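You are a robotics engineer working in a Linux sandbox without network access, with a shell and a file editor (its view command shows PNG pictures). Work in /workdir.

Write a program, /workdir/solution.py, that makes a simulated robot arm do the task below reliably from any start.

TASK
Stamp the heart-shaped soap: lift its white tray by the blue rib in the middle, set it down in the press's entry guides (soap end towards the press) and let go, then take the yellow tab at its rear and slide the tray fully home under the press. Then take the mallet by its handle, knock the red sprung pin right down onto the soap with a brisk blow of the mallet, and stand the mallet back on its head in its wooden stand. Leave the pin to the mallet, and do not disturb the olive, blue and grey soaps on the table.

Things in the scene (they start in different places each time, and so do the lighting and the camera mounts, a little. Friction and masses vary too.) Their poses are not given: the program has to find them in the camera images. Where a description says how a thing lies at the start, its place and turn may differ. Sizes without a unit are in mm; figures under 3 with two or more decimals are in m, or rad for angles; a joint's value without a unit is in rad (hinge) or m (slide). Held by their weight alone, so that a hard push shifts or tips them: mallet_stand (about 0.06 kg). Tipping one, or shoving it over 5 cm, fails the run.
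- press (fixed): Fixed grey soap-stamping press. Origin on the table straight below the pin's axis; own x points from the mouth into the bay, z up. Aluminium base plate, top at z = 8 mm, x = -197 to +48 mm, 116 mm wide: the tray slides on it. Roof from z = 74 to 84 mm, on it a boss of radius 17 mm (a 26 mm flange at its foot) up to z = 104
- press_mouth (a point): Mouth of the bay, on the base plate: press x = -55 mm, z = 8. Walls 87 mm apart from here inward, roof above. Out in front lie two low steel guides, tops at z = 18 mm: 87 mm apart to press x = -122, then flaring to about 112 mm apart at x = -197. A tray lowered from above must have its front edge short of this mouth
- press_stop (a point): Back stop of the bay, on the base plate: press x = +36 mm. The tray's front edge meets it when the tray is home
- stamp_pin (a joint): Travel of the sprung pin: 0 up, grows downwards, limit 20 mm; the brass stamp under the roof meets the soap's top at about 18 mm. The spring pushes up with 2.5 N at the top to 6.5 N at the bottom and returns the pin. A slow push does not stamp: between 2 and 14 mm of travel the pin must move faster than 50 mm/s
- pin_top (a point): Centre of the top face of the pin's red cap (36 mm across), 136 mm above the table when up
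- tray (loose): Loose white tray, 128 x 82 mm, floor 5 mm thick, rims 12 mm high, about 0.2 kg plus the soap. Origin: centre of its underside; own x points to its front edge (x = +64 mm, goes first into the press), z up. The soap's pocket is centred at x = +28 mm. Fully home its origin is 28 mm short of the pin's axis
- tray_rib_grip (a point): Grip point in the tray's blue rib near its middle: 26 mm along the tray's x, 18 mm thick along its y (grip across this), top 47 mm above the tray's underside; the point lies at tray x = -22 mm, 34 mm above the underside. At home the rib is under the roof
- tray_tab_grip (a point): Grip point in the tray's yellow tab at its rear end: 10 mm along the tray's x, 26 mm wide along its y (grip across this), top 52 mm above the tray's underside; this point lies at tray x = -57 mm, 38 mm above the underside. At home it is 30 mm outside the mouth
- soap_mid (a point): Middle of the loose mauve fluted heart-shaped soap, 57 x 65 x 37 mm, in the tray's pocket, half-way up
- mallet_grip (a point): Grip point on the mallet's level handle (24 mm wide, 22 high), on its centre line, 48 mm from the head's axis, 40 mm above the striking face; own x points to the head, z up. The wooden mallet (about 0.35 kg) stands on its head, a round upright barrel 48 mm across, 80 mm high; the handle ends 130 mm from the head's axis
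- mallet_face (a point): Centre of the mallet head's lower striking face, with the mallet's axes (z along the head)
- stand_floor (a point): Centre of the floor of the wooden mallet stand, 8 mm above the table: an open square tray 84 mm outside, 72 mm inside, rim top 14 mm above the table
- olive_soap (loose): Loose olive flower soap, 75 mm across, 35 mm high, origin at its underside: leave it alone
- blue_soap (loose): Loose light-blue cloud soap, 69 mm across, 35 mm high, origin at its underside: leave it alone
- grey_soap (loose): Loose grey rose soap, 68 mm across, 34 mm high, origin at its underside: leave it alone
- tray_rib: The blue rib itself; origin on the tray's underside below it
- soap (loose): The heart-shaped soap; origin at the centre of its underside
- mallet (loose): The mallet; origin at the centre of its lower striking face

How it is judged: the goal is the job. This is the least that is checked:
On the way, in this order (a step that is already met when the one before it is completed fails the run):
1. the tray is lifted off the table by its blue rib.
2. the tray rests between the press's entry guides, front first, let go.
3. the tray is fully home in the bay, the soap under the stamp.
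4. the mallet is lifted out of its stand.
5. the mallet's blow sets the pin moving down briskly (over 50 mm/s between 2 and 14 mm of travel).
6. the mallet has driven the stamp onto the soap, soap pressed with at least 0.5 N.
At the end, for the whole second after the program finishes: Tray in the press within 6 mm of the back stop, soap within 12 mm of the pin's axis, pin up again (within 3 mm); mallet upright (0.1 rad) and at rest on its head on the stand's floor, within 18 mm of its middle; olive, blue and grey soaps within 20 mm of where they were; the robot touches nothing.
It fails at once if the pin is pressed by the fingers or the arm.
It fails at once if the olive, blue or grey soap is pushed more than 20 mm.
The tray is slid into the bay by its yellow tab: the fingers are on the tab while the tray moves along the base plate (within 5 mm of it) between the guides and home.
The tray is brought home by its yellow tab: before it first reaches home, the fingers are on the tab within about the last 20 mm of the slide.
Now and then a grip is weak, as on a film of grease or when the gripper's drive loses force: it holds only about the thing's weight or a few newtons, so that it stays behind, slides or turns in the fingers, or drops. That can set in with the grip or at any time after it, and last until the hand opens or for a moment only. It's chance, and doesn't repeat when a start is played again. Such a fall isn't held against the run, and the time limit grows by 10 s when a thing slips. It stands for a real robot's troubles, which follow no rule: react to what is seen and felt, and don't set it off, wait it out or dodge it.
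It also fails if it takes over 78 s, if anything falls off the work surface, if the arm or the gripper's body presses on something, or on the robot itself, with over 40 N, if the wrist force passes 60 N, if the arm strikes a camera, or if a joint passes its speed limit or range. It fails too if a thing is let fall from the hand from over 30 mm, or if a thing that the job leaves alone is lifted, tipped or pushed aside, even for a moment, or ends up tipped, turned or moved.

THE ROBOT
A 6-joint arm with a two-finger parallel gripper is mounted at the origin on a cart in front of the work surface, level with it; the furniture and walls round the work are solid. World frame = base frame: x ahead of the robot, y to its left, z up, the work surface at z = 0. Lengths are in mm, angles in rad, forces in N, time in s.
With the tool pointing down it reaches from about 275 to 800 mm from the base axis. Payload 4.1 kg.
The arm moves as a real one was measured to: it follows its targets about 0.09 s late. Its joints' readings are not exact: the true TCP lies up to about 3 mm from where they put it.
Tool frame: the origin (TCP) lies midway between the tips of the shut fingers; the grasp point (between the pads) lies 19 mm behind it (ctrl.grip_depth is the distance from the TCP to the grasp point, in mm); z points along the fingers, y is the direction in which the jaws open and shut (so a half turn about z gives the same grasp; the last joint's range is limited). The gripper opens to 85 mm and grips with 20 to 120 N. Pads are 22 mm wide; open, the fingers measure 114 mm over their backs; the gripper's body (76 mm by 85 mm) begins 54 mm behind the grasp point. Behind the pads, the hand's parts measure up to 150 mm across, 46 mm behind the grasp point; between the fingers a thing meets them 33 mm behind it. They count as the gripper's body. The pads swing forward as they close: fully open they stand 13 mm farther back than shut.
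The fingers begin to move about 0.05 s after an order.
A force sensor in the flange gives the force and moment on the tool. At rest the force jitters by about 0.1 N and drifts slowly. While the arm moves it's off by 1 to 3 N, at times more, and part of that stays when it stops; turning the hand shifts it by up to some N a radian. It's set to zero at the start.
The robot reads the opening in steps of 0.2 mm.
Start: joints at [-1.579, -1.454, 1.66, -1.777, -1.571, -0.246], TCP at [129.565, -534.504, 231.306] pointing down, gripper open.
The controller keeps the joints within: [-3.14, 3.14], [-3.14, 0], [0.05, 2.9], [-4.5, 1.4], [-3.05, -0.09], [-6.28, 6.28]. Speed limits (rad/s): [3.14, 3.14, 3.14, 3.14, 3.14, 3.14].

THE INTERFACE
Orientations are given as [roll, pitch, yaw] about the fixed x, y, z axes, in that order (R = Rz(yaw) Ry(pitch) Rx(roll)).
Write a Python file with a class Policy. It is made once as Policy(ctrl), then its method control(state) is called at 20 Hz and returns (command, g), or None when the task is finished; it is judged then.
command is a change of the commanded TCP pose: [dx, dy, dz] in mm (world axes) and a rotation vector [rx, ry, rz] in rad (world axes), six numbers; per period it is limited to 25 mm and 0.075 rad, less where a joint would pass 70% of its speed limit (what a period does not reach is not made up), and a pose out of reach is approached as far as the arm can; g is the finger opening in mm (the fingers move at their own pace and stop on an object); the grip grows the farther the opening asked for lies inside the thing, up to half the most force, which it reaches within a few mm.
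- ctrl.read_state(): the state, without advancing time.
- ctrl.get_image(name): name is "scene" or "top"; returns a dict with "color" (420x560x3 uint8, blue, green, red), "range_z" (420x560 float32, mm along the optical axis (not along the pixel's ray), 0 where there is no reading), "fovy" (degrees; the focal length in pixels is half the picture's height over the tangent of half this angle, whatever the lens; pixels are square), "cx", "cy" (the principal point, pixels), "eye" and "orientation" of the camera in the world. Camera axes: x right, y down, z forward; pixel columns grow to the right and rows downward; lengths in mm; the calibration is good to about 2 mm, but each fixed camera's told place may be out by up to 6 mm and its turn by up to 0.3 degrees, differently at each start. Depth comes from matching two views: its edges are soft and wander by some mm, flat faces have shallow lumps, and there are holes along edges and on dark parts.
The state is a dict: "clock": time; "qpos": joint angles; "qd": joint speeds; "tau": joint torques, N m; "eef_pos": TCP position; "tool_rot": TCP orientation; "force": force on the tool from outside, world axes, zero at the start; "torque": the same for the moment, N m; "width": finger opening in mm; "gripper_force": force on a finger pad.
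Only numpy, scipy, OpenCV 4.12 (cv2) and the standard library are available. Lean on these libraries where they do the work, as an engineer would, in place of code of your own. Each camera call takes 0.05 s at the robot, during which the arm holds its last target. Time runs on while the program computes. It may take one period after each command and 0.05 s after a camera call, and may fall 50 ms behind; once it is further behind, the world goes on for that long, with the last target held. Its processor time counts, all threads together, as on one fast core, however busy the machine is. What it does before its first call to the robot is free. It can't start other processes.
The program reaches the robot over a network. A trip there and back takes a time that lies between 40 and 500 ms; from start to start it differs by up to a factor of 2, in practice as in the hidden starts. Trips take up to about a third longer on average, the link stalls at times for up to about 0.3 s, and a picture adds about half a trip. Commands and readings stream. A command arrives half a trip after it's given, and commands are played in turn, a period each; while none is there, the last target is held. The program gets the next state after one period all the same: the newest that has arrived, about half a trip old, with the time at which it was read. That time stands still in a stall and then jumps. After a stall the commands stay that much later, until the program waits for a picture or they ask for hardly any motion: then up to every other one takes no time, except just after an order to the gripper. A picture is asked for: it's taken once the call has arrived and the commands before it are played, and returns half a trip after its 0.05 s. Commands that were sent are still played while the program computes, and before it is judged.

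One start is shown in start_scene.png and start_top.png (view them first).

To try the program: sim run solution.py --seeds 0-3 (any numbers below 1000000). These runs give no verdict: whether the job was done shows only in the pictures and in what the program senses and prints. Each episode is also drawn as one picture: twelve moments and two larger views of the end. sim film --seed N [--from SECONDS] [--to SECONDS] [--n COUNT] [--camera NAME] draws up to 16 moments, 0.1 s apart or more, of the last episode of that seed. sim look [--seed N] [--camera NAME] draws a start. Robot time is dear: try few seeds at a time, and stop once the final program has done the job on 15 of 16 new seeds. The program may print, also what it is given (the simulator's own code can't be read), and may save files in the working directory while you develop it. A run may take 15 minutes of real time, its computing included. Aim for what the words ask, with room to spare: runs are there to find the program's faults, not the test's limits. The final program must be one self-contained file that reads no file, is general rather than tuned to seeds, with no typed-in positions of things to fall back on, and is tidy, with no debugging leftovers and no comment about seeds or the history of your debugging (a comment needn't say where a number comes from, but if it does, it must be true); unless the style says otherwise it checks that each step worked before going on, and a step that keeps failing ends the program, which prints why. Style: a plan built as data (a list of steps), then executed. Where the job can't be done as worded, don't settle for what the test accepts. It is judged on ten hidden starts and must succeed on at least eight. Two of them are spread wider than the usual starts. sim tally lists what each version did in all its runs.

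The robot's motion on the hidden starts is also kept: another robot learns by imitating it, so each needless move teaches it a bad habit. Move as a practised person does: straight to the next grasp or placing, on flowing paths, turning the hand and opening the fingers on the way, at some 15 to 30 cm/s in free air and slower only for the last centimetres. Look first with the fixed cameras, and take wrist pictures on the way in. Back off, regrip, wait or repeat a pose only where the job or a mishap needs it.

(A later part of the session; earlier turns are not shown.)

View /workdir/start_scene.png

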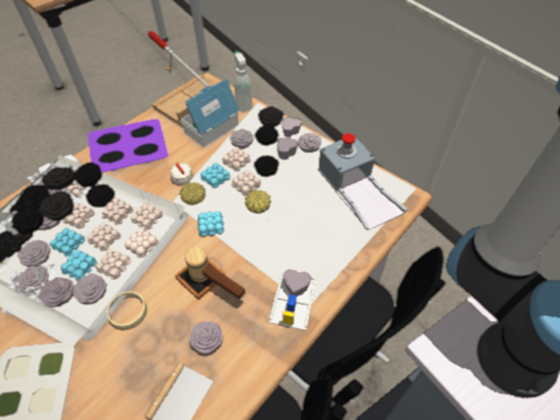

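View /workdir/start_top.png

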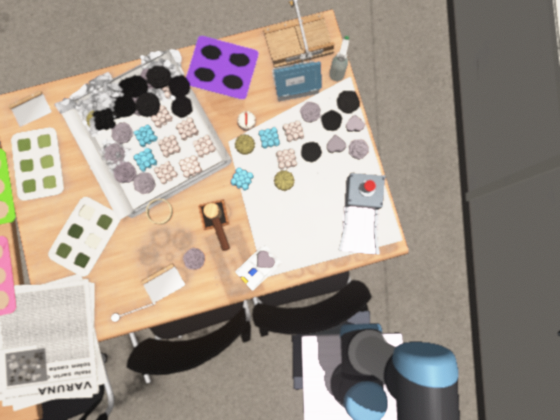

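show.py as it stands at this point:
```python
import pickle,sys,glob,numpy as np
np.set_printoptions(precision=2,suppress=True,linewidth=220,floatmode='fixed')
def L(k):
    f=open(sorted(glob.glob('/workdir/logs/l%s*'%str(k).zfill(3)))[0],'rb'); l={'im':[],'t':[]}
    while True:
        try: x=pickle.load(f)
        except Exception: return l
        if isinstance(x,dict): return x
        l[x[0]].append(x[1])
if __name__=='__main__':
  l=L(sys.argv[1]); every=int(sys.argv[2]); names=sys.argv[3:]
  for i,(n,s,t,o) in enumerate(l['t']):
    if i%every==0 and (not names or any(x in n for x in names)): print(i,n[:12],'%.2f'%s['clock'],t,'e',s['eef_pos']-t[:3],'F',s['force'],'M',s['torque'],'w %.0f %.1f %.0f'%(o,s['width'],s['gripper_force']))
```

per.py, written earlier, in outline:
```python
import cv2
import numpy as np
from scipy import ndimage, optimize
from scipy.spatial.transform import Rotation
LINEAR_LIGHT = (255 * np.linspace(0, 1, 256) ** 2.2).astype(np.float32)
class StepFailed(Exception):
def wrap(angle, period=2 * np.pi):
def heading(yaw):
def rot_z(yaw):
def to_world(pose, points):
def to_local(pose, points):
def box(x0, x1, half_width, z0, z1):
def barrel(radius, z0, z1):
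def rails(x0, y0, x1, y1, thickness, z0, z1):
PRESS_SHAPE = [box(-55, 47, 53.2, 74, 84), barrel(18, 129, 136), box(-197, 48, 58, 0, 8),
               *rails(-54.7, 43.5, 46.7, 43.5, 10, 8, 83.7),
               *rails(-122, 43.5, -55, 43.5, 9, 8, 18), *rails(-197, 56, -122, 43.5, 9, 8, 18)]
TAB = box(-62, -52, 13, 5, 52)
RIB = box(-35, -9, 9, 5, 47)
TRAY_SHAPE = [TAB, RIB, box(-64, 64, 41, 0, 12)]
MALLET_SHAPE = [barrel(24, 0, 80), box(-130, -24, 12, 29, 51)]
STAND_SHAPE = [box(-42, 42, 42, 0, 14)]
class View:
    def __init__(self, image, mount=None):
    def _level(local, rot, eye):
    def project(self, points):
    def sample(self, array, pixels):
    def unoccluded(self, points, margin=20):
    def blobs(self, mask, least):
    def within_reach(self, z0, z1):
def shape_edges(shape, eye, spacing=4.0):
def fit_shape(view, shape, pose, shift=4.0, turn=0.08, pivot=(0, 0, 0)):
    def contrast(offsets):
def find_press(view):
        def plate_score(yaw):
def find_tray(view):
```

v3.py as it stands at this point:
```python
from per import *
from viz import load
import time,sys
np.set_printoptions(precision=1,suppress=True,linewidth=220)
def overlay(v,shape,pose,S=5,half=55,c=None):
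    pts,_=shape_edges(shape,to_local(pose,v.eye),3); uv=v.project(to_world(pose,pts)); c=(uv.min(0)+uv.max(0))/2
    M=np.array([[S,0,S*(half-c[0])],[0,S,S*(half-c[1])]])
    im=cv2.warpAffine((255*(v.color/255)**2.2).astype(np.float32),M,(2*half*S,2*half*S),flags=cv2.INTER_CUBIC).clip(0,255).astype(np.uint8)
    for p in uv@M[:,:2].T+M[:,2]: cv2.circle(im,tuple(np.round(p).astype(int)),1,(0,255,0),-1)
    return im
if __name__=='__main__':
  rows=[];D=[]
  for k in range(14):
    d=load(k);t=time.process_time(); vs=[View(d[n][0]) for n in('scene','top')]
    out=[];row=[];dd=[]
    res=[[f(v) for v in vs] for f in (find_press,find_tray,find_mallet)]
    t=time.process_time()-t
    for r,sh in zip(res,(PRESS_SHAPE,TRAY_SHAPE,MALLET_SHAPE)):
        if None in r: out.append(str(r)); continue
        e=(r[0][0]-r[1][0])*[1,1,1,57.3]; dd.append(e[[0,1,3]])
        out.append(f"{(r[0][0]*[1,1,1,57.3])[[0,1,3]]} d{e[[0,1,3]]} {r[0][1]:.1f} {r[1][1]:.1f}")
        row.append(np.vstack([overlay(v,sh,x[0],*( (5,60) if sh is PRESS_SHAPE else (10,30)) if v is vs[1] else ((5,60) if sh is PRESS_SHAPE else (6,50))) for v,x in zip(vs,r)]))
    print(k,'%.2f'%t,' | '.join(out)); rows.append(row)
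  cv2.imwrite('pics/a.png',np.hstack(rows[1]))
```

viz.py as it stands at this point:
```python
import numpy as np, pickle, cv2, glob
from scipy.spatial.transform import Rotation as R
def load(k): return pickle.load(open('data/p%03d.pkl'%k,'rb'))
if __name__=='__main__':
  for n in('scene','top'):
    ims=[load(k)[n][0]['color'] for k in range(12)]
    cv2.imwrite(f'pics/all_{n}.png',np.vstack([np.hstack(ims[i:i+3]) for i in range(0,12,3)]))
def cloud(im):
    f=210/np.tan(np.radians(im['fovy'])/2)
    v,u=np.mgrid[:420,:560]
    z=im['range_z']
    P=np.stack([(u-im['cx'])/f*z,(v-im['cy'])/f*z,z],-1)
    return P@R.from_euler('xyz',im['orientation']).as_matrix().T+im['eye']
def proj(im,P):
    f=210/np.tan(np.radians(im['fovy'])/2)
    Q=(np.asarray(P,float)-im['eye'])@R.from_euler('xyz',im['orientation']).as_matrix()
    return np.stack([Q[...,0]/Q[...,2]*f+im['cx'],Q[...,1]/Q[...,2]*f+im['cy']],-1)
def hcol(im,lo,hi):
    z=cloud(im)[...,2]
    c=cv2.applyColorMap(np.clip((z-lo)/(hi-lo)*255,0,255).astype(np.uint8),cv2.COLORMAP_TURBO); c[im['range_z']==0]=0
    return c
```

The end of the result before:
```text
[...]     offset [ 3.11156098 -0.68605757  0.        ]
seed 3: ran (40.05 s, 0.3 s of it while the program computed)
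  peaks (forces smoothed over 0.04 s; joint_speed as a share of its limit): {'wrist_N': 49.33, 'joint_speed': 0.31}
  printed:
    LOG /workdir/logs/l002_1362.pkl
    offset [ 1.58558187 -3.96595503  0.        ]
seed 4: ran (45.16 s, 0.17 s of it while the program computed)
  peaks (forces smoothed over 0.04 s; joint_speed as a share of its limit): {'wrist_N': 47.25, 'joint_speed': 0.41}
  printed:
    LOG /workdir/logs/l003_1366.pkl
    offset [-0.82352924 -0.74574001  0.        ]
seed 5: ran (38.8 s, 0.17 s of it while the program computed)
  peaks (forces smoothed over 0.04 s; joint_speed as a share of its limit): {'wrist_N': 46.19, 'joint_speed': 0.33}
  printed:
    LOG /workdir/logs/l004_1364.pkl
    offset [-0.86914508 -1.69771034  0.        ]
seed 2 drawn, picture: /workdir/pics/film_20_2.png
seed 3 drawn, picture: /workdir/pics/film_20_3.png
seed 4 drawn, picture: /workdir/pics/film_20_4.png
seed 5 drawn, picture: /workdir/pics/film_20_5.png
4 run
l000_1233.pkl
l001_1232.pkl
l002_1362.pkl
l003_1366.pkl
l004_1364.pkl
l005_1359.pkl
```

```bash
cd /workdir; python3 show.py 5 8 tab slide stop | cut -c1-150;python3 show.py 3 8 tab slide stop | cut -c1-150; for k in 2 3 4 5; do python3 show.py $k 1 blow | tail -7 | awk 'NR%2'; done; cat > v8.py <<'E'
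from per import *
from show import L
from v3 import overlay
import sys
np.set_printoptions(precision=2,suppress=True,linewidth=220)
ims=[]
for k in range(6):
  l=L(k); v0=View(l['im'][0][3]); t0=View(l['im'][1][3]); P=find_press(v0)[0]
  name,n,i,im=l['im'][3]; v=View(im,(v0.rot,v0.eye)); h=l['t'][i][2]
  nn=heading(P[3]+np.pi/2)
  pr=[(s,t) for n,s,t,o in l['t'] if n=='probe']
  y=np.array([(t[:3]-h[:3])@nn for s,t in pr]); ya=np.array([(s['eef_pos']-h[:3])@nn for s,t in pr]); M=np.array([s['torque']@heading(P[3]) for s,t in pr]); M-=M[14]
  ed=[]
  for sg in(1,-1):
    m=(-sg*M>.3)&(sg*(ya-ya[14:].mean())>0)&(np.arange(len(M))>14); ed.append(np.polyfit(M[m],ya[m],1)[1])
  lo=[(s['eef_pos'][2],s['force'][2]) for n,s,t,o in l['t'] if n=='lower']; zc=[z for z,f in lo if f>lo[5][1]+4][0]
  g=np.r_[h[:3]+22*heading(P[3]),P[3]]; g[2]=24
  a,_=fit_shape(v,[TAB],g,8,0); a,sa=fit_shape(v,[TAB],a,2,0)
  b,_=fit_shape(v,TRAY_SHAPE,a,2,0.02)
  # yellow silhouette
  B,G,Rr=cv2.split(v.color); w=np.clip((np.minimum(G,Rr)-B)/(np.minimum(G,Rr)+1),0,1)
  print(k,'edges',np.array(ed),'true off %.2f'%(-np.mean(ed)),'touch %.2f'%(zc-17.3),'tab',to_local(P,a[:3]),a[3]-P[3],'all',to_local(P,b[:3]),np.degrees(b[3]-P[3]).round(2), 'cam-robot',(to_local(P,h[:3])))
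  ims.append(overlay(v,TRAY_SHAPE,a,8,36))
cv2.imwrite('pics/a.png',np.vstack([np.hstack(ims[:3]),np.hstack(ims[3:])]))
E
python3 v8.py
```

View /workdir/pics/a.png

```text
384 tab 20.16 [395.66  23.32  27.80  -0.16] e [ 0.16 -0.03  0.09] F [-0.59  0.92 -0.52] M [-0.00  0.01 -0.01] w 27 38.4 0
392 tab 20.56 [395.66  23.32  27.80  -0.16] e [-0.02 -0.02  0.02] F [-0.75  0.68  0.36] M [-0.03  0.11 -0.01] w 26 26.0 2
400 tab 20.96 [395.66  23.32  27.80  -0.16] e [ 0.01 -0.03  0.07] F [-1.24  0.60  1.40] M [ 0.04  0.21 -0.01] w 26 25.8 13
408 tab 21.36 [395.66  23.32  27.80  -0.16] e [ 0.03 -0.02  0.09] F [-1.80  0.91  2.57] M [0.07 0.28 0.01] w 25 25.5 26
416 tab 21.76 [395.66  23.32  27.80  -0.16] e [ 0.08 -0.04  0.13] F [-1.65  1.32  3.10] M [ 0.10  0.34 -0.02] w 24 25.3 40
424 tab 22.16 [395.66  23.32  27.80  -0.16] e [ 0.11 -0.03  0.17] F [-2.28  1.00  3.94] M [ 0.14  0.39 -0.01] w 24 25.2 53
432 tab 22.56 [395.66  23.32  27.80  -0.16] e [ 0.12 -0.04  0.18] F [-2.04  1.26  4.36] M [0.13 0.39 0.01] w 23 25.0 58
440 tab 22.96 [395.66  23.32  27.80  -0.16] e [ 0.12 -0.04  0.18] F [-2.32  1.24  4.20] M [0.13 0.38 0.00] w 22 25.0 59
448 tab 23.36 [395.66  23.32  27.80  -0.16] e [ 0.11 -0.04  0.15] F [-1.05  1.22  2.92] M [0.09 0.18 0.00] w 25 25.2 48
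456 slide 23.76 [429.14  17.90  27.80  -0.16] e [-31.75   5.18   0.11] F [-3.44  1.68  4.09] M [ 0.16  0.54 -0.00] w 25 25.2 48
464 slide 24.16 [468.12  11.60  27.80  -0.16] e [-34.45   5.58   0.12] F [-1.46  1.69  3.09] M [ 0.13  0.36 -0.01] w 25 25.2 48
472 slide 24.56 [507.09   5.29  27.80  -0.16] e [-34.40   5.56   0.16] F [-1.11  0.54  4.67] M [ 0.14  0.39 -0.01] w 25 25.2 48
480 slide 24.96 [525.96   2.24  27.80  -0.16] e [-14.28   2.31   0.21] F [-1.52  1.81  4.13] M [ 0.15  0.42 -0.02] w 25 25.2 48
488 stop 25.36 [526.11   2.21  27.80  -0.16] e [ 0.02 -0.04  0.33] F [-2.07  1.38  5.12] M [0.13 0.48 0.01] w 25 25.2 48
496 stop 25.76 [527.29   2.02  27.80  -0.16] e [-0.45  0.05  0.33] F [-1.98  1.37  5.55] M [0.16 0.50 0.00] w 25 25.2 48
504 stop 26.16 [528.48   1.83  27.80  -0.16] e [-0.44  0.06  0.32] F [-1.98  1.16  5.68] M [ 0.18  0.52 -0.01] w 25 25.2 48
512 stop 26.56 [529.66   1.64  27.80  -0.16] e [-0.44  0.06  0.34] F [-2.39  0.70  5.47] M [0.17 0.52 0.00] w 25 25.2 48
520 stop 26.96 [530.85   1.44  27.80  -0.16] e [-0.44  0.06  0.35] F [-3.00  0.61  5.85] M [ 0.16  0.52 -0.02] w 25 25.2 48
528 stop 27.36 [532.03   1.25  27.80  -0.16] e [-1.09  0.26  0.32] F [-17.15   3.46  17.72] M [ 0.83  4.11 -0.11] w 25 25.2 49
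536 stop 27.76 [532.63   1.16  27.80  -0.16] e [-1.42  0.46  0.28] F [-33.64   6.39  31.68] M [ 1.57  8.29 -0.22] w 25 25.2 51
544 stop 28.16 [532.63   1.16  27.80  -0.16] e [-0.00  0.02  0.14] F [-0.40  0.74 -0.15] M [ 0.00  0.01 -0.01] w 48 42.2 0
368 tab 19.31 [413.96   4.52  28.20   3.03] e [ 3.38 -0.33 -0.27] F [ 1.71  4.18 -0.07] M [0.16 0.04 0.03] w 27 47.9 0
376 tab 19.71 [413.96   4.52  28.20   3.03] e [-0.02 -0.02 -0.00] F [2.29 4.74 0.54] M [ 0.14 -0.07  0.03] w 26 27.0 0
384 tab 20.11 [413.96   4.52  28.20   3.03] e [-0.01  0.01  0.01] F [1.96 4.81 0.62] M [ 0.20 -0.04  0.04] w 26 26.0 1
392 tab 20.51 [413.96   4.52  28.20   3.03] e [0.00 0.01 0.05] F [1.52 4.72 1.98] M [0.27 0.11 0.07] w 25 25.8 13
400 tab 20.91 [413.96   4.52  28.20   3.03] e [0.05 0.00 0.09] F [1.24 4.67 3.07] M [0.31 0.17 0.05] w 24 25.5 26
408 tab 21.31 [413.96   4.52  28.20   3.03] e [ 0.07 -0.01  0.12] F [1.04 4.73 3.81] M [0.33 0.24 0.05] w 24 25.3 39
416 tab 21.71 [413.96   4.52  28.20   3.03] e [ 0.10 -0.01  0.15] F [0.84 5.05 4.47] M [0.33 0.29 0.05] w 23 25.2 52
424 tab 22.11 [413.96   4.52  28.20   3.03] e [ 0.10 -0.01  0.15] F [0.95 5.04 4.48] M [0.35 0.27 0.04] w 22 25.0 59
432 tab 22.51 [413.96   4.52  28.20   3.03] e [ 0.13 -0.02  0.17] F [0.76 5.04 4.98] M [0.33 0.25 0.03] w 25 25.0 59
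440 slide 22.91 [423.16   3.53  28.20   3.03] e [-9.08  0.97  0.13] F [1.51 4.96 3.62] M [0.31 0.07 0.06] w 25 25.2 47
448 slide 23.31 [462.41  -0.69  28.20   3.03] e [-23.24   2.49   0.10] F [0.06 4.74 2.98] M [0.31 0.29 0.07] w 25 25.2 47
456 slide 23.71 [501.66  -4.90  28.20   3.03] e [-23.22   2.50   0.13] F [-0.00  4.05  3.58] M [0.32 0.33 0.05] w 25 25.2 47
464 slide 24.11 [540.84  -9.11  28.20   3.03] e [-23.09   2.48   0.21] F [0.60 4.65 4.01] M [0.32 0.36 0.04] w 25 25.2 47
472 slide 24.51 [545.21  -9.58  28.20   3.03] e [ 0.14 -0.04  0.33] F [0.06 4.92 6.17] M [0.34 0.44 0.04] w 25 25.2 48
480 stop 24.91 [545.80  -9.65  28.20   3.03] e [-0.40  0.00  0.35] F [-0.15  4.34  5.58] M [0.31 0.45 0.06] w 25 25.2 48
488 stop 25.31 [547.00  -9.77  28.20   3.03] e [-0.53  0.05  0.35] F [-0.27  4.73  5.67] M [0.33 0.45 0.06] w 25 25.2 48
496 stop 25.71 [548.19  -9.90  28.20   3.03] e [-0.53  0.04  0.36] F [0.41 4.78 5.61] M [0.35 0.45 0.03] w 25 25.2 48
504 stop 26.11 [549.38 -10.03  28.20   3.03] e [-0.53  0.04  0.35] F [0.40 5.11 6.48] M [0.35 0.43 0.05] w 25 25.2 48
512 stop 26.51 [550.57 -10.16  28.20   3.03] e [-0.53  0.04  0.35] F [-0.15  5.13  5.57] M [0.34 0.46 0.05] w 25 25.2 48
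520 stop 26.91 [551.77 -10.29  28.20   3.03] e [-0.53  0.05  0.35] F [-0.49  5.51  5.77] M [0.35 0.47 0.04] w 25 25.2 48
528 stop 27.31 [552.96 -10.41  28.20   3.03] e [-0.52  0.04  0.37] F [-0.09  5.32  6.31] M [0.35 0.44 0.04] w 25 25.2 48
536 stop 27.71 [554.15 -10.54  28.20   3.03] e [-0.53  0.05  0.37] F [0.35 4.73 6.30] M [0.34 0.44 0.06] w 25 25.2 48
544 stop 28.11 [555.35 -10.67  28.20   3.03] e [-0.52  0.03  0.36] F [-0.20  4.58  6.03] M [0.35 0.44 0.06] w 25 25.2 48
552 stop 28.51 [556.54 -10.80  28.20   3.03] e [-1.21  0.18  0.34] F [-14.80   6.14  17.67] M [ 0.82  4.18 -0.03] w 25 25.2 49
560 stop 28.91 [557.14 -10.86  28.20   3.03] e [-1.60  0.31  0.28] F [-32.94   7.77  31.47] M [ 1.29  8.77 -0.05] w 25 25.2 50
568 stop 29.31 [557.14 -10.86  28.20   3.03] e [-0.04  0.05  0.24] F [ 2.04  3.79 -0.11] M [ 0.12 -0.07  0.03] w 48 37.2 0
643 blow 33.92 [554.20  67.23 138.30  -0.47] e [-0.39  0.06  6.67] F [-0.02 -0.23 -7.60] M [ 0.07 -0.25 -0.01] w 0 23.1 59
645 blow 34.02 [554.20  67.23 138.30  -0.47] e [ 0.26 -0.02  0.97] F [-4.97  0.77 14.96] M [-0.01  0.66 -0.05] w 0 23.1 62
647 blow 34.12 [554.20  67.23 138.30  -0.47] e [ 0.48 -0.06  1.01] F [-4.78  0.62 12.66] M [-0.03  0.69 -0.05] w 0 23.1 61
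649 blow 34.23 [554.20  67.23 138.30  -0.47] e [ 0.48 -0.04  1.03] F [-4.55  0.66 11.91] M [-0.05  0.66 -0.05] w 0 23.1 61
729 blow 38.16 [585.85 -15.23 138.30   3.06] e [-0.42  0.07  6.60] F [ 2.16  3.99 -7.43] M [-0.01 -0.27  0.02] w 0 23.6 58
731 blow 38.26 [585.85 -15.23 138.30   3.06] e [-0.04 -0.06  0.48] F [-0.46  4.44 10.51] M [0.14 0.36 0.03] w 0 23.6 59
733 blow 38.36 [585.85 -15.23 138.30   3.06] e [ 0.25 -0.08  0.60] F [-0.16  4.28  8.23] M [0.15 0.34 0.02] w 0 23.6 59
735 blow 38.46 [585.85 -15.23 138.30   3.06] e [ 0.27 -0.08  0.64] F [0.17 4.38 7.50] M [0.16 0.29 0.04] w 0 23.6 59
625 blow 32.49 [507.14 133.15 138.30  -0.40] e [-0.75 -0.04  2.13] F [-0.73 -1.93 -0.67] M [-0.06 -0.17  0.08] w 0 23.1 60
627 blow 32.58 [507.14 133.15 138.30  -0.40] e [ 0.24 -0.02  0.63] F [-3.61 -1.72 11.69] M [-0.22  0.58  0.00] w 0 23.1 61
629 blow 32.69 [507.14 133.15 138.30  -0.40] e [ 0.33 -0.01  0.66] F [-3.47 -2.12  9.89] M [-0.26  0.55  0.02] w 0 23.1 61
631 blow 32.79 [507.14 133.15 138.30  -0.40] e [ 0.34 -0.02  0.65] F [-3.29 -1.90  9.28] M [-0.27  0.53  0.01] w 0 23.1 61
681 blow 35.70 [566.50  -3.91 138.30  -0.17] e [-0.38  0.07  6.67] F [-0.44  0.74 -6.76] M [-0.10 -0.25 -0.00] w 0 23.1 59
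683 blow 35.80 [566.50  -3.91 138.30  -0.17] e [ 0.18 -0.09  0.88] F [-3.28  2.21 14.14] M [ 0.06  0.59 -0.02] w 0 23.1 61
685 blow 35.90 [566.50  -3.91 138.30  -0.17] e [ 0.39 -0.11  0.89] F [-3.35  1.96 12.06] M [ 0.03  0.64 -0.01] w 0 23.1 61
687 blow 36.00 [566.50  -3.91 138.30  -0.17] e [ 0.39 -0.11  0.93] F [-2.91  2.13 11.45] M [ 0.03  0.58 -0.02] w 0 23.1 61
0 edges [ 4.63 -0.38] true off -2.13 touch 7.81 tab [-169.71    3.83   24.00] 0.1019662321056692 all [-170.23    4.00   24.00] 5.4 cam-robot [-182.34    2.31   41.30]
1 edges [ 1.57 -3.45] true off 0.94 touch 8.26 tab [-171.22    8.45   24.00] 0.10764808302768769 all [-170.75    9.83   24.00] 6.64 cam-robot [-188.52    2.22   41.30]
2 edges [ 3.05 -1.95] true off -0.55 touch 7.73 tab [-159.72   -7.14   24.00] 0.0053576703924339 all [-158.48   -6.90   24.00] 0.26 cam-robot [-183.98   -3.77   41.30]
3 edges [ 2.66 -2.33] true off -0.17 touch 8.23 tab [-170.54    0.94   24.00] 0.026137809916724764 all [-172.56    1.48   24.00] 0.86 cam-robot [-186.74   -0.83   41.30]
4 edges [ 2.13 -2.88] true off 0.37 touch 8.04 tab [-160.84    3.41   24.00] 0.13859505084930968 all [-164.30    5.44   24.00] 6.53 cam-robot [-186.73   -1.76   41.30]
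5 edges [ 1.01 -3.94] true off 1.47 touch 7.81 tab [-165.39    6.86   24.00] 0.1213632066721918 all [-166.57    6.11   24.00] 5.88 cam-robot [-182.82   -0.18   41.30]
```

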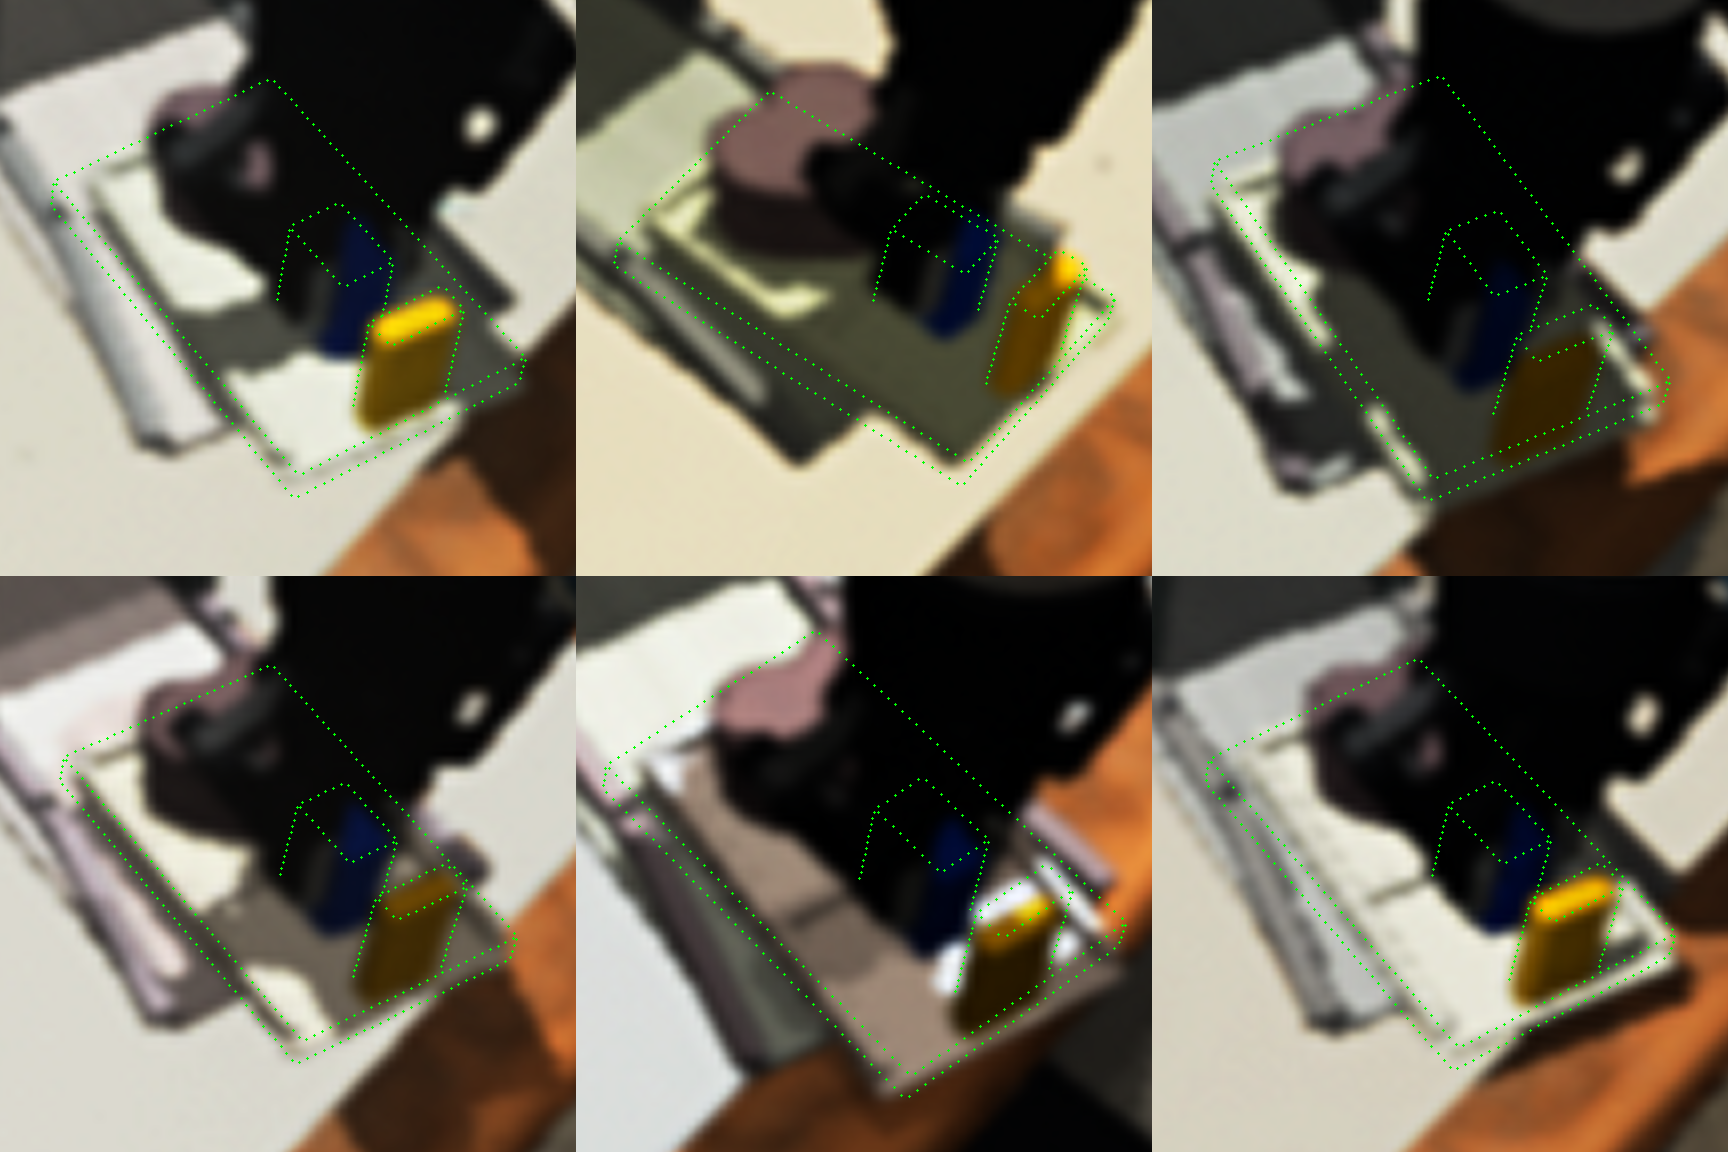

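```bash
cd /workdir; cat > v9.py <<'E'
from per import *
from show import L
from viz import load
np.set_printoptions(precision=2,suppress=True,linewidth=220)
def tab(v,pose,lo=.15,hi=.45):
    b,g,r=cv2.split(v.color); y=(2*g-r-b)/(g+5)
    for _ in range(3):
        o,z0,z1=TAB; c=np.array([[*p,z] for p in o for z in(z0,z1)]); uv=v.project(to_world(pose,c)).astype(np.float32)
        hull=cv2.convexHull(uv); m=cv2.moments(hull); mc=np.array([m['m10'],m['m01']])/m['m00']
        mask=np.zeros(y.shape,np.uint8); cv2.fillConvexPoly(mask,np.round(hull).astype(np.int32),1); mask=cv2.dilate(mask,np.ones((7,7)))
        w=np.clip((y-lo)/(hi-lo),0,1)*mask; k=cv2.moments(w); kc=np.array([k['m10'],k['m01']])/k['m00']
        p=to_world(pose,[-57,0,28]); J=np.column_stack([v.project(p+d)-v.project(p) for d in([1,0,0],[0,1,0])])
        pose=pose+np.r_[np.linalg.solve(J,kc-mc),0,0]
    return pose,k['m00']/m['m00'],y
true=[-2.13,.94,-.55,-.17,.37,1.47];ims=[]
for k in range(6):
  l=L(k); v0=View(l['im'][0][3]); P=find_press(v0)[0]
  name,n,i,im=l['im'][3]; v=View(im,(v0.rot,v0.eye)); h=l['t'][i][2]
  g=np.r_[h[:3]+22*heading(P[3]),P[3]]; g[2]=24
  st=[(s,t) for n,s,t,o in l['t'] if n in('stop','slide')]; tx=np.nan
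  hit=[s for s,t in st if (st[0][0]['force']-s['force'])@heading(P[3])>5]
  if hit: tx=-28-((hit[0]['eef_pos']-h[:3])@heading(P[3])+35)
  print(k,'true %.1f %.2f'%(tx,true[k]),[(to_local(P,a[0][:3])[:2]-[tx,true[k]],round(a[1],2)) for a in (tab(v,g),tab(v,g,.1,.3),tab(v,g,.25,.6))])
  a=tab(v,g); c=v.project(to_world(a[0],[-57,0,28])).astype(int); ims.append(cv2.resize(np.clip(a[2][c[1]-20:c[1]+20,c[0]-20:c[0]+20]*255,0,255),(240,240),interpolation=0))
cv2.imwrite('pics/a.png',np.hstack(ims))
for k in range(14):
  d=load(k); o=[]
  for n in('scene','top'):
    v=View(d[n][0]);T=find_tray(v)[0]; a=tab(v,T); o.append(((a[0]-T)[:2],round(a[1],2)))
  M=find_mallet(v)[0]; S=max((fit_shape(v,STAND_SHAPE,np.r_[M[:2],0,M[3]+a],10,.4) for a in(0,np.pi/4)),key=lambda x:x[1])
  print(k,o,'stand',(S[0]-M)[[0,1,3]],round(S[1],1))
E
python3 v9.py; python3 show.py 3 3 closem carrym | head -20
```

View /workdir/pics/a.png

```text
0 true nan -2.13 [(array([  nan, -1.14]), 0.69), (array([  nan, -0.89]), 0.82), (array([  nan, -2.02]), 0.47)]
1 true -170.8 0.94 [(array([ 1.22, -0.84]), 0.71), (array([1.42, 2.03]), 1.06), (array([ 1.34, -1.33]), 0.53)]
2 true -164.5 -0.55 [(array([-0.69, -1.32]), 0.67), (array([-0.91, -1.13]), 0.81), (array([-0.58, -1.37]), 0.55)]
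3 true -170.0 -0.17 [(array([ 0.71, -1.29]), 0.52), (array([ 0.33, -0.82]), 0.67), (array([ 1.21, -1.97]), 0.26)]
4 true -165.1 0.37 [(array([ 0.96, -0.68]), 0.53), (array([ 0.87, -0.66]), 0.61), (array([ 1.02, -0.75]), 0.45)]
5 true -164.8 1.47 [(array([ 1.30, -2.09]), 0.66), (array([ 1.19, -1.99]), 0.76), (array([ 1.30, -2.11]), 0.56)]
0 [(array([ 3.17, -0.87]), 0.69), (array([2.41, 1.95]), 0.75)] stand [-0.19  2.12 -0.05] 9.7
1 [(array([1.25, 0.32]), 0.62), (array([-0.44,  1.96]), 0.61)] stand [-2.11  1.13  0.11] 9.6
2 [(array([ 1.48, -1.39]), 0.61), (array([0.77, 0.40]), 0.43)] stand [-2.61  1.64  0.04] 9.9
3 [(array([1.94, 0.30]), 0.6), (array([0.41, 2.32]), 0.52)] stand [-4.64 -0.56  0.01] 9.2
4 [(array([ 1.86, -0.95]), 0.63), (array([-1.22,  1.53]), 0.68)] stand [-3.36 -3.68 -0.06] 8.2
5 [(array([ 5.94, -3.98]), 0.39), (array([0.72, 0.42]), 0.56)] stand [-7.40 -6.67 -0.03] 7.1
6 [(array([ 2.39, -1.06]), 0.58), (array([-1.16,  0.05]), 0.61)] stand [ 2.50 -4.55 -0.06] 5.9
7 [(array([ 6.84, -2.85]), 0.45), (array([ 2.47, -0.09]), 0.59)] stand [-4.91 -0.32  0.07] 8.4
8 [(array([ 3.31, -3.85]), 0.42), (array([ 3.60, -1.24]), 0.45)] stand [-3.41  1.85  0.06] 7.6
9 [(array([ 4.33, -2.38]), 0.45), (array([1.36, 0.62]), 0.53)] stand [-6.39 -2.98 -0.16] 8.6
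10 [(array([ 2.16, -0.28]), 0.58), (array([1.90, 0.05]), 0.45)] stand [-3.58 -5.29 -0.09] 5.6
11 [(array([ 0.94, -0.72]), 0.61), (array([6.81, 2.64]), 0.55)] stand [-4.19 -2.29 -0.14] 8.5
12 [(array([ 3.51, -0.77]), 0.52), (array([ 0.24, -0.74]), 0.46)] stand [-5.11  0.04 -0.12] 9.2
13 [(array([ 2.03, -3.25]), 0.52), (array([ 0.80, -1.63]), 0.38)] stand [-1.34  0.05 -0.07] 6.8
633 closem 32.56 [478.91 436.70  29.30   3.06] e [-0.03 -0.02  8.65] F [ 2.22  3.81 -0.49] M [ 0.15 -0.09  0.02] w 0 47.9 0
636 closem 32.71 [478.91 436.70  29.30   3.06] e [-0.19 -0.13  0.14] F [1.70 4.80 0.10] M [ 0.15 -0.05  0.04] w 0 43.4 0
639 closem 32.86 [478.91 436.70  29.30   3.06] e [ 0.04 -0.03  0.03] F [2.66 6.18 1.77] M [ 0.47 -0.46  0.08] w 0 23.6 57
642 closem 33.01 [478.91 436.70  29.30   3.06] e [0.08 0.04 0.09] F [1.94 4.64 1.08] M [ 0.22 -0.21  0.08] w 0 23.6 58
645 closem 33.16 [478.91 436.70  29.30   3.06] e [0.06 0.05 0.10] F [2.09 4.98 1.13] M [ 0.23 -0.21  0.07] w 0 23.6 58
648 closem 33.31 [478.91 436.70  29.30   3.06] e [0.08 0.04 0.10] F [1.94 4.71 0.95] M [ 0.23 -0.21  0.06] w 0 23.6 58
651 closem 33.46 [478.91 436.70  29.30   3.06] e [0.09 0.04 0.09] F [1.97 4.99 0.68] M [ 0.24 -0.22  0.06] w 0 23.6 58
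654 carrym 33.96 [478.91 436.70  39.06   3.06] e [ 0.08  0.05 -9.65] F [2.21 4.87 0.38] M [ 0.27 -0.27  0.07] w 0 23.6 58
657 carrym 34.11 [478.91 436.70  68.21   3.06] e [ -0.54  -0.32 -34.03] F [ 2.32  4.57 -6.55] M [0.18 0.10 0.05] w 0 23.6 58
660 carrym 34.26 [478.91 436.70 105.02   3.06] e [ -0.51  -0.27 -47.69] F [ 1.95  5.13 -5.42] M [0.18 0.09 0.04] w 0 23.6 58
663 carrym 34.41 [479.50 434.21 141.63   3.06] e [ -0.76   2.41 -48.41] F [ 0.80  3.84 -3.87] M [0.16 0.10 0.03] w 0 23.6 58
666 carrym 34.56 [484.13 414.62 171.24   3.06] e [ -5.21  21.13 -43.15] F [ 1.60  4.44 -4.30] M [0.29 0.13 0.04] w 0 23.6 58
669 carrym 34.71 [492.18 380.61 181.39   3.06] e [-10.17  42.68 -19.84] F [ 1.49  5.77 -3.17] M [0.40 0.14 0.04] w 0 23.6 57
672 carrym 34.86 [500.65 344.81 182.76   3.06] e [-11.41  48.43  -3.82] F [ 1.72  5.14 -3.81] M [0.23 0.10 0.04] w 0 23.6 58
675 carrym 35.01 [509.12 309.01 184.10   3.06] e [-11.61  48.56  -2.19] F [ 2.12  4.64 -3.90] M [0.20 0.08 0.04] w 0 23.6 58
678 carrym 35.16 [517.60 273.21 185.45   3.06] e [-11.62  48.53  -2.24] F [ 1.56  4.83 -4.24] M [0.17 0.11 0.03] w 0 23.6 58
681 carrym 35.31 [526.07 237.41 186.80   3.06] e [-11.64  48.54  -2.24] F [ 1.95  4.09 -5.07] M [0.18 0.10 0.03] w 0 23.6 58
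684 carrym 35.46 [534.54 201.61 188.14   3.06] e [-11.63  48.56  -2.23] F [ 2.31  5.09 -3.94] M [0.20 0.08 0.04] w 0 23.6 58
687 carrym 35.61 [543.01 165.81 189.49   3.06] e [-11.64  48.56  -2.23] F [ 2.90  4.38 -4.11] M [0.16 0.07 0.03] w 0 23.6 58
690 carrym 35.76 [551.48 130.01 190.84   3.06] e [-11.65  48.60  -2.23] F [ 2.10  5.29 -3.72] M [0.18 0.09 0.04] w 0 23.6 58
[ WARN:0@1.363] global loadsave.cpp:1063 imwrite_ Unsupported depth image for selected encoder is fallbacked to CV_8U.
```

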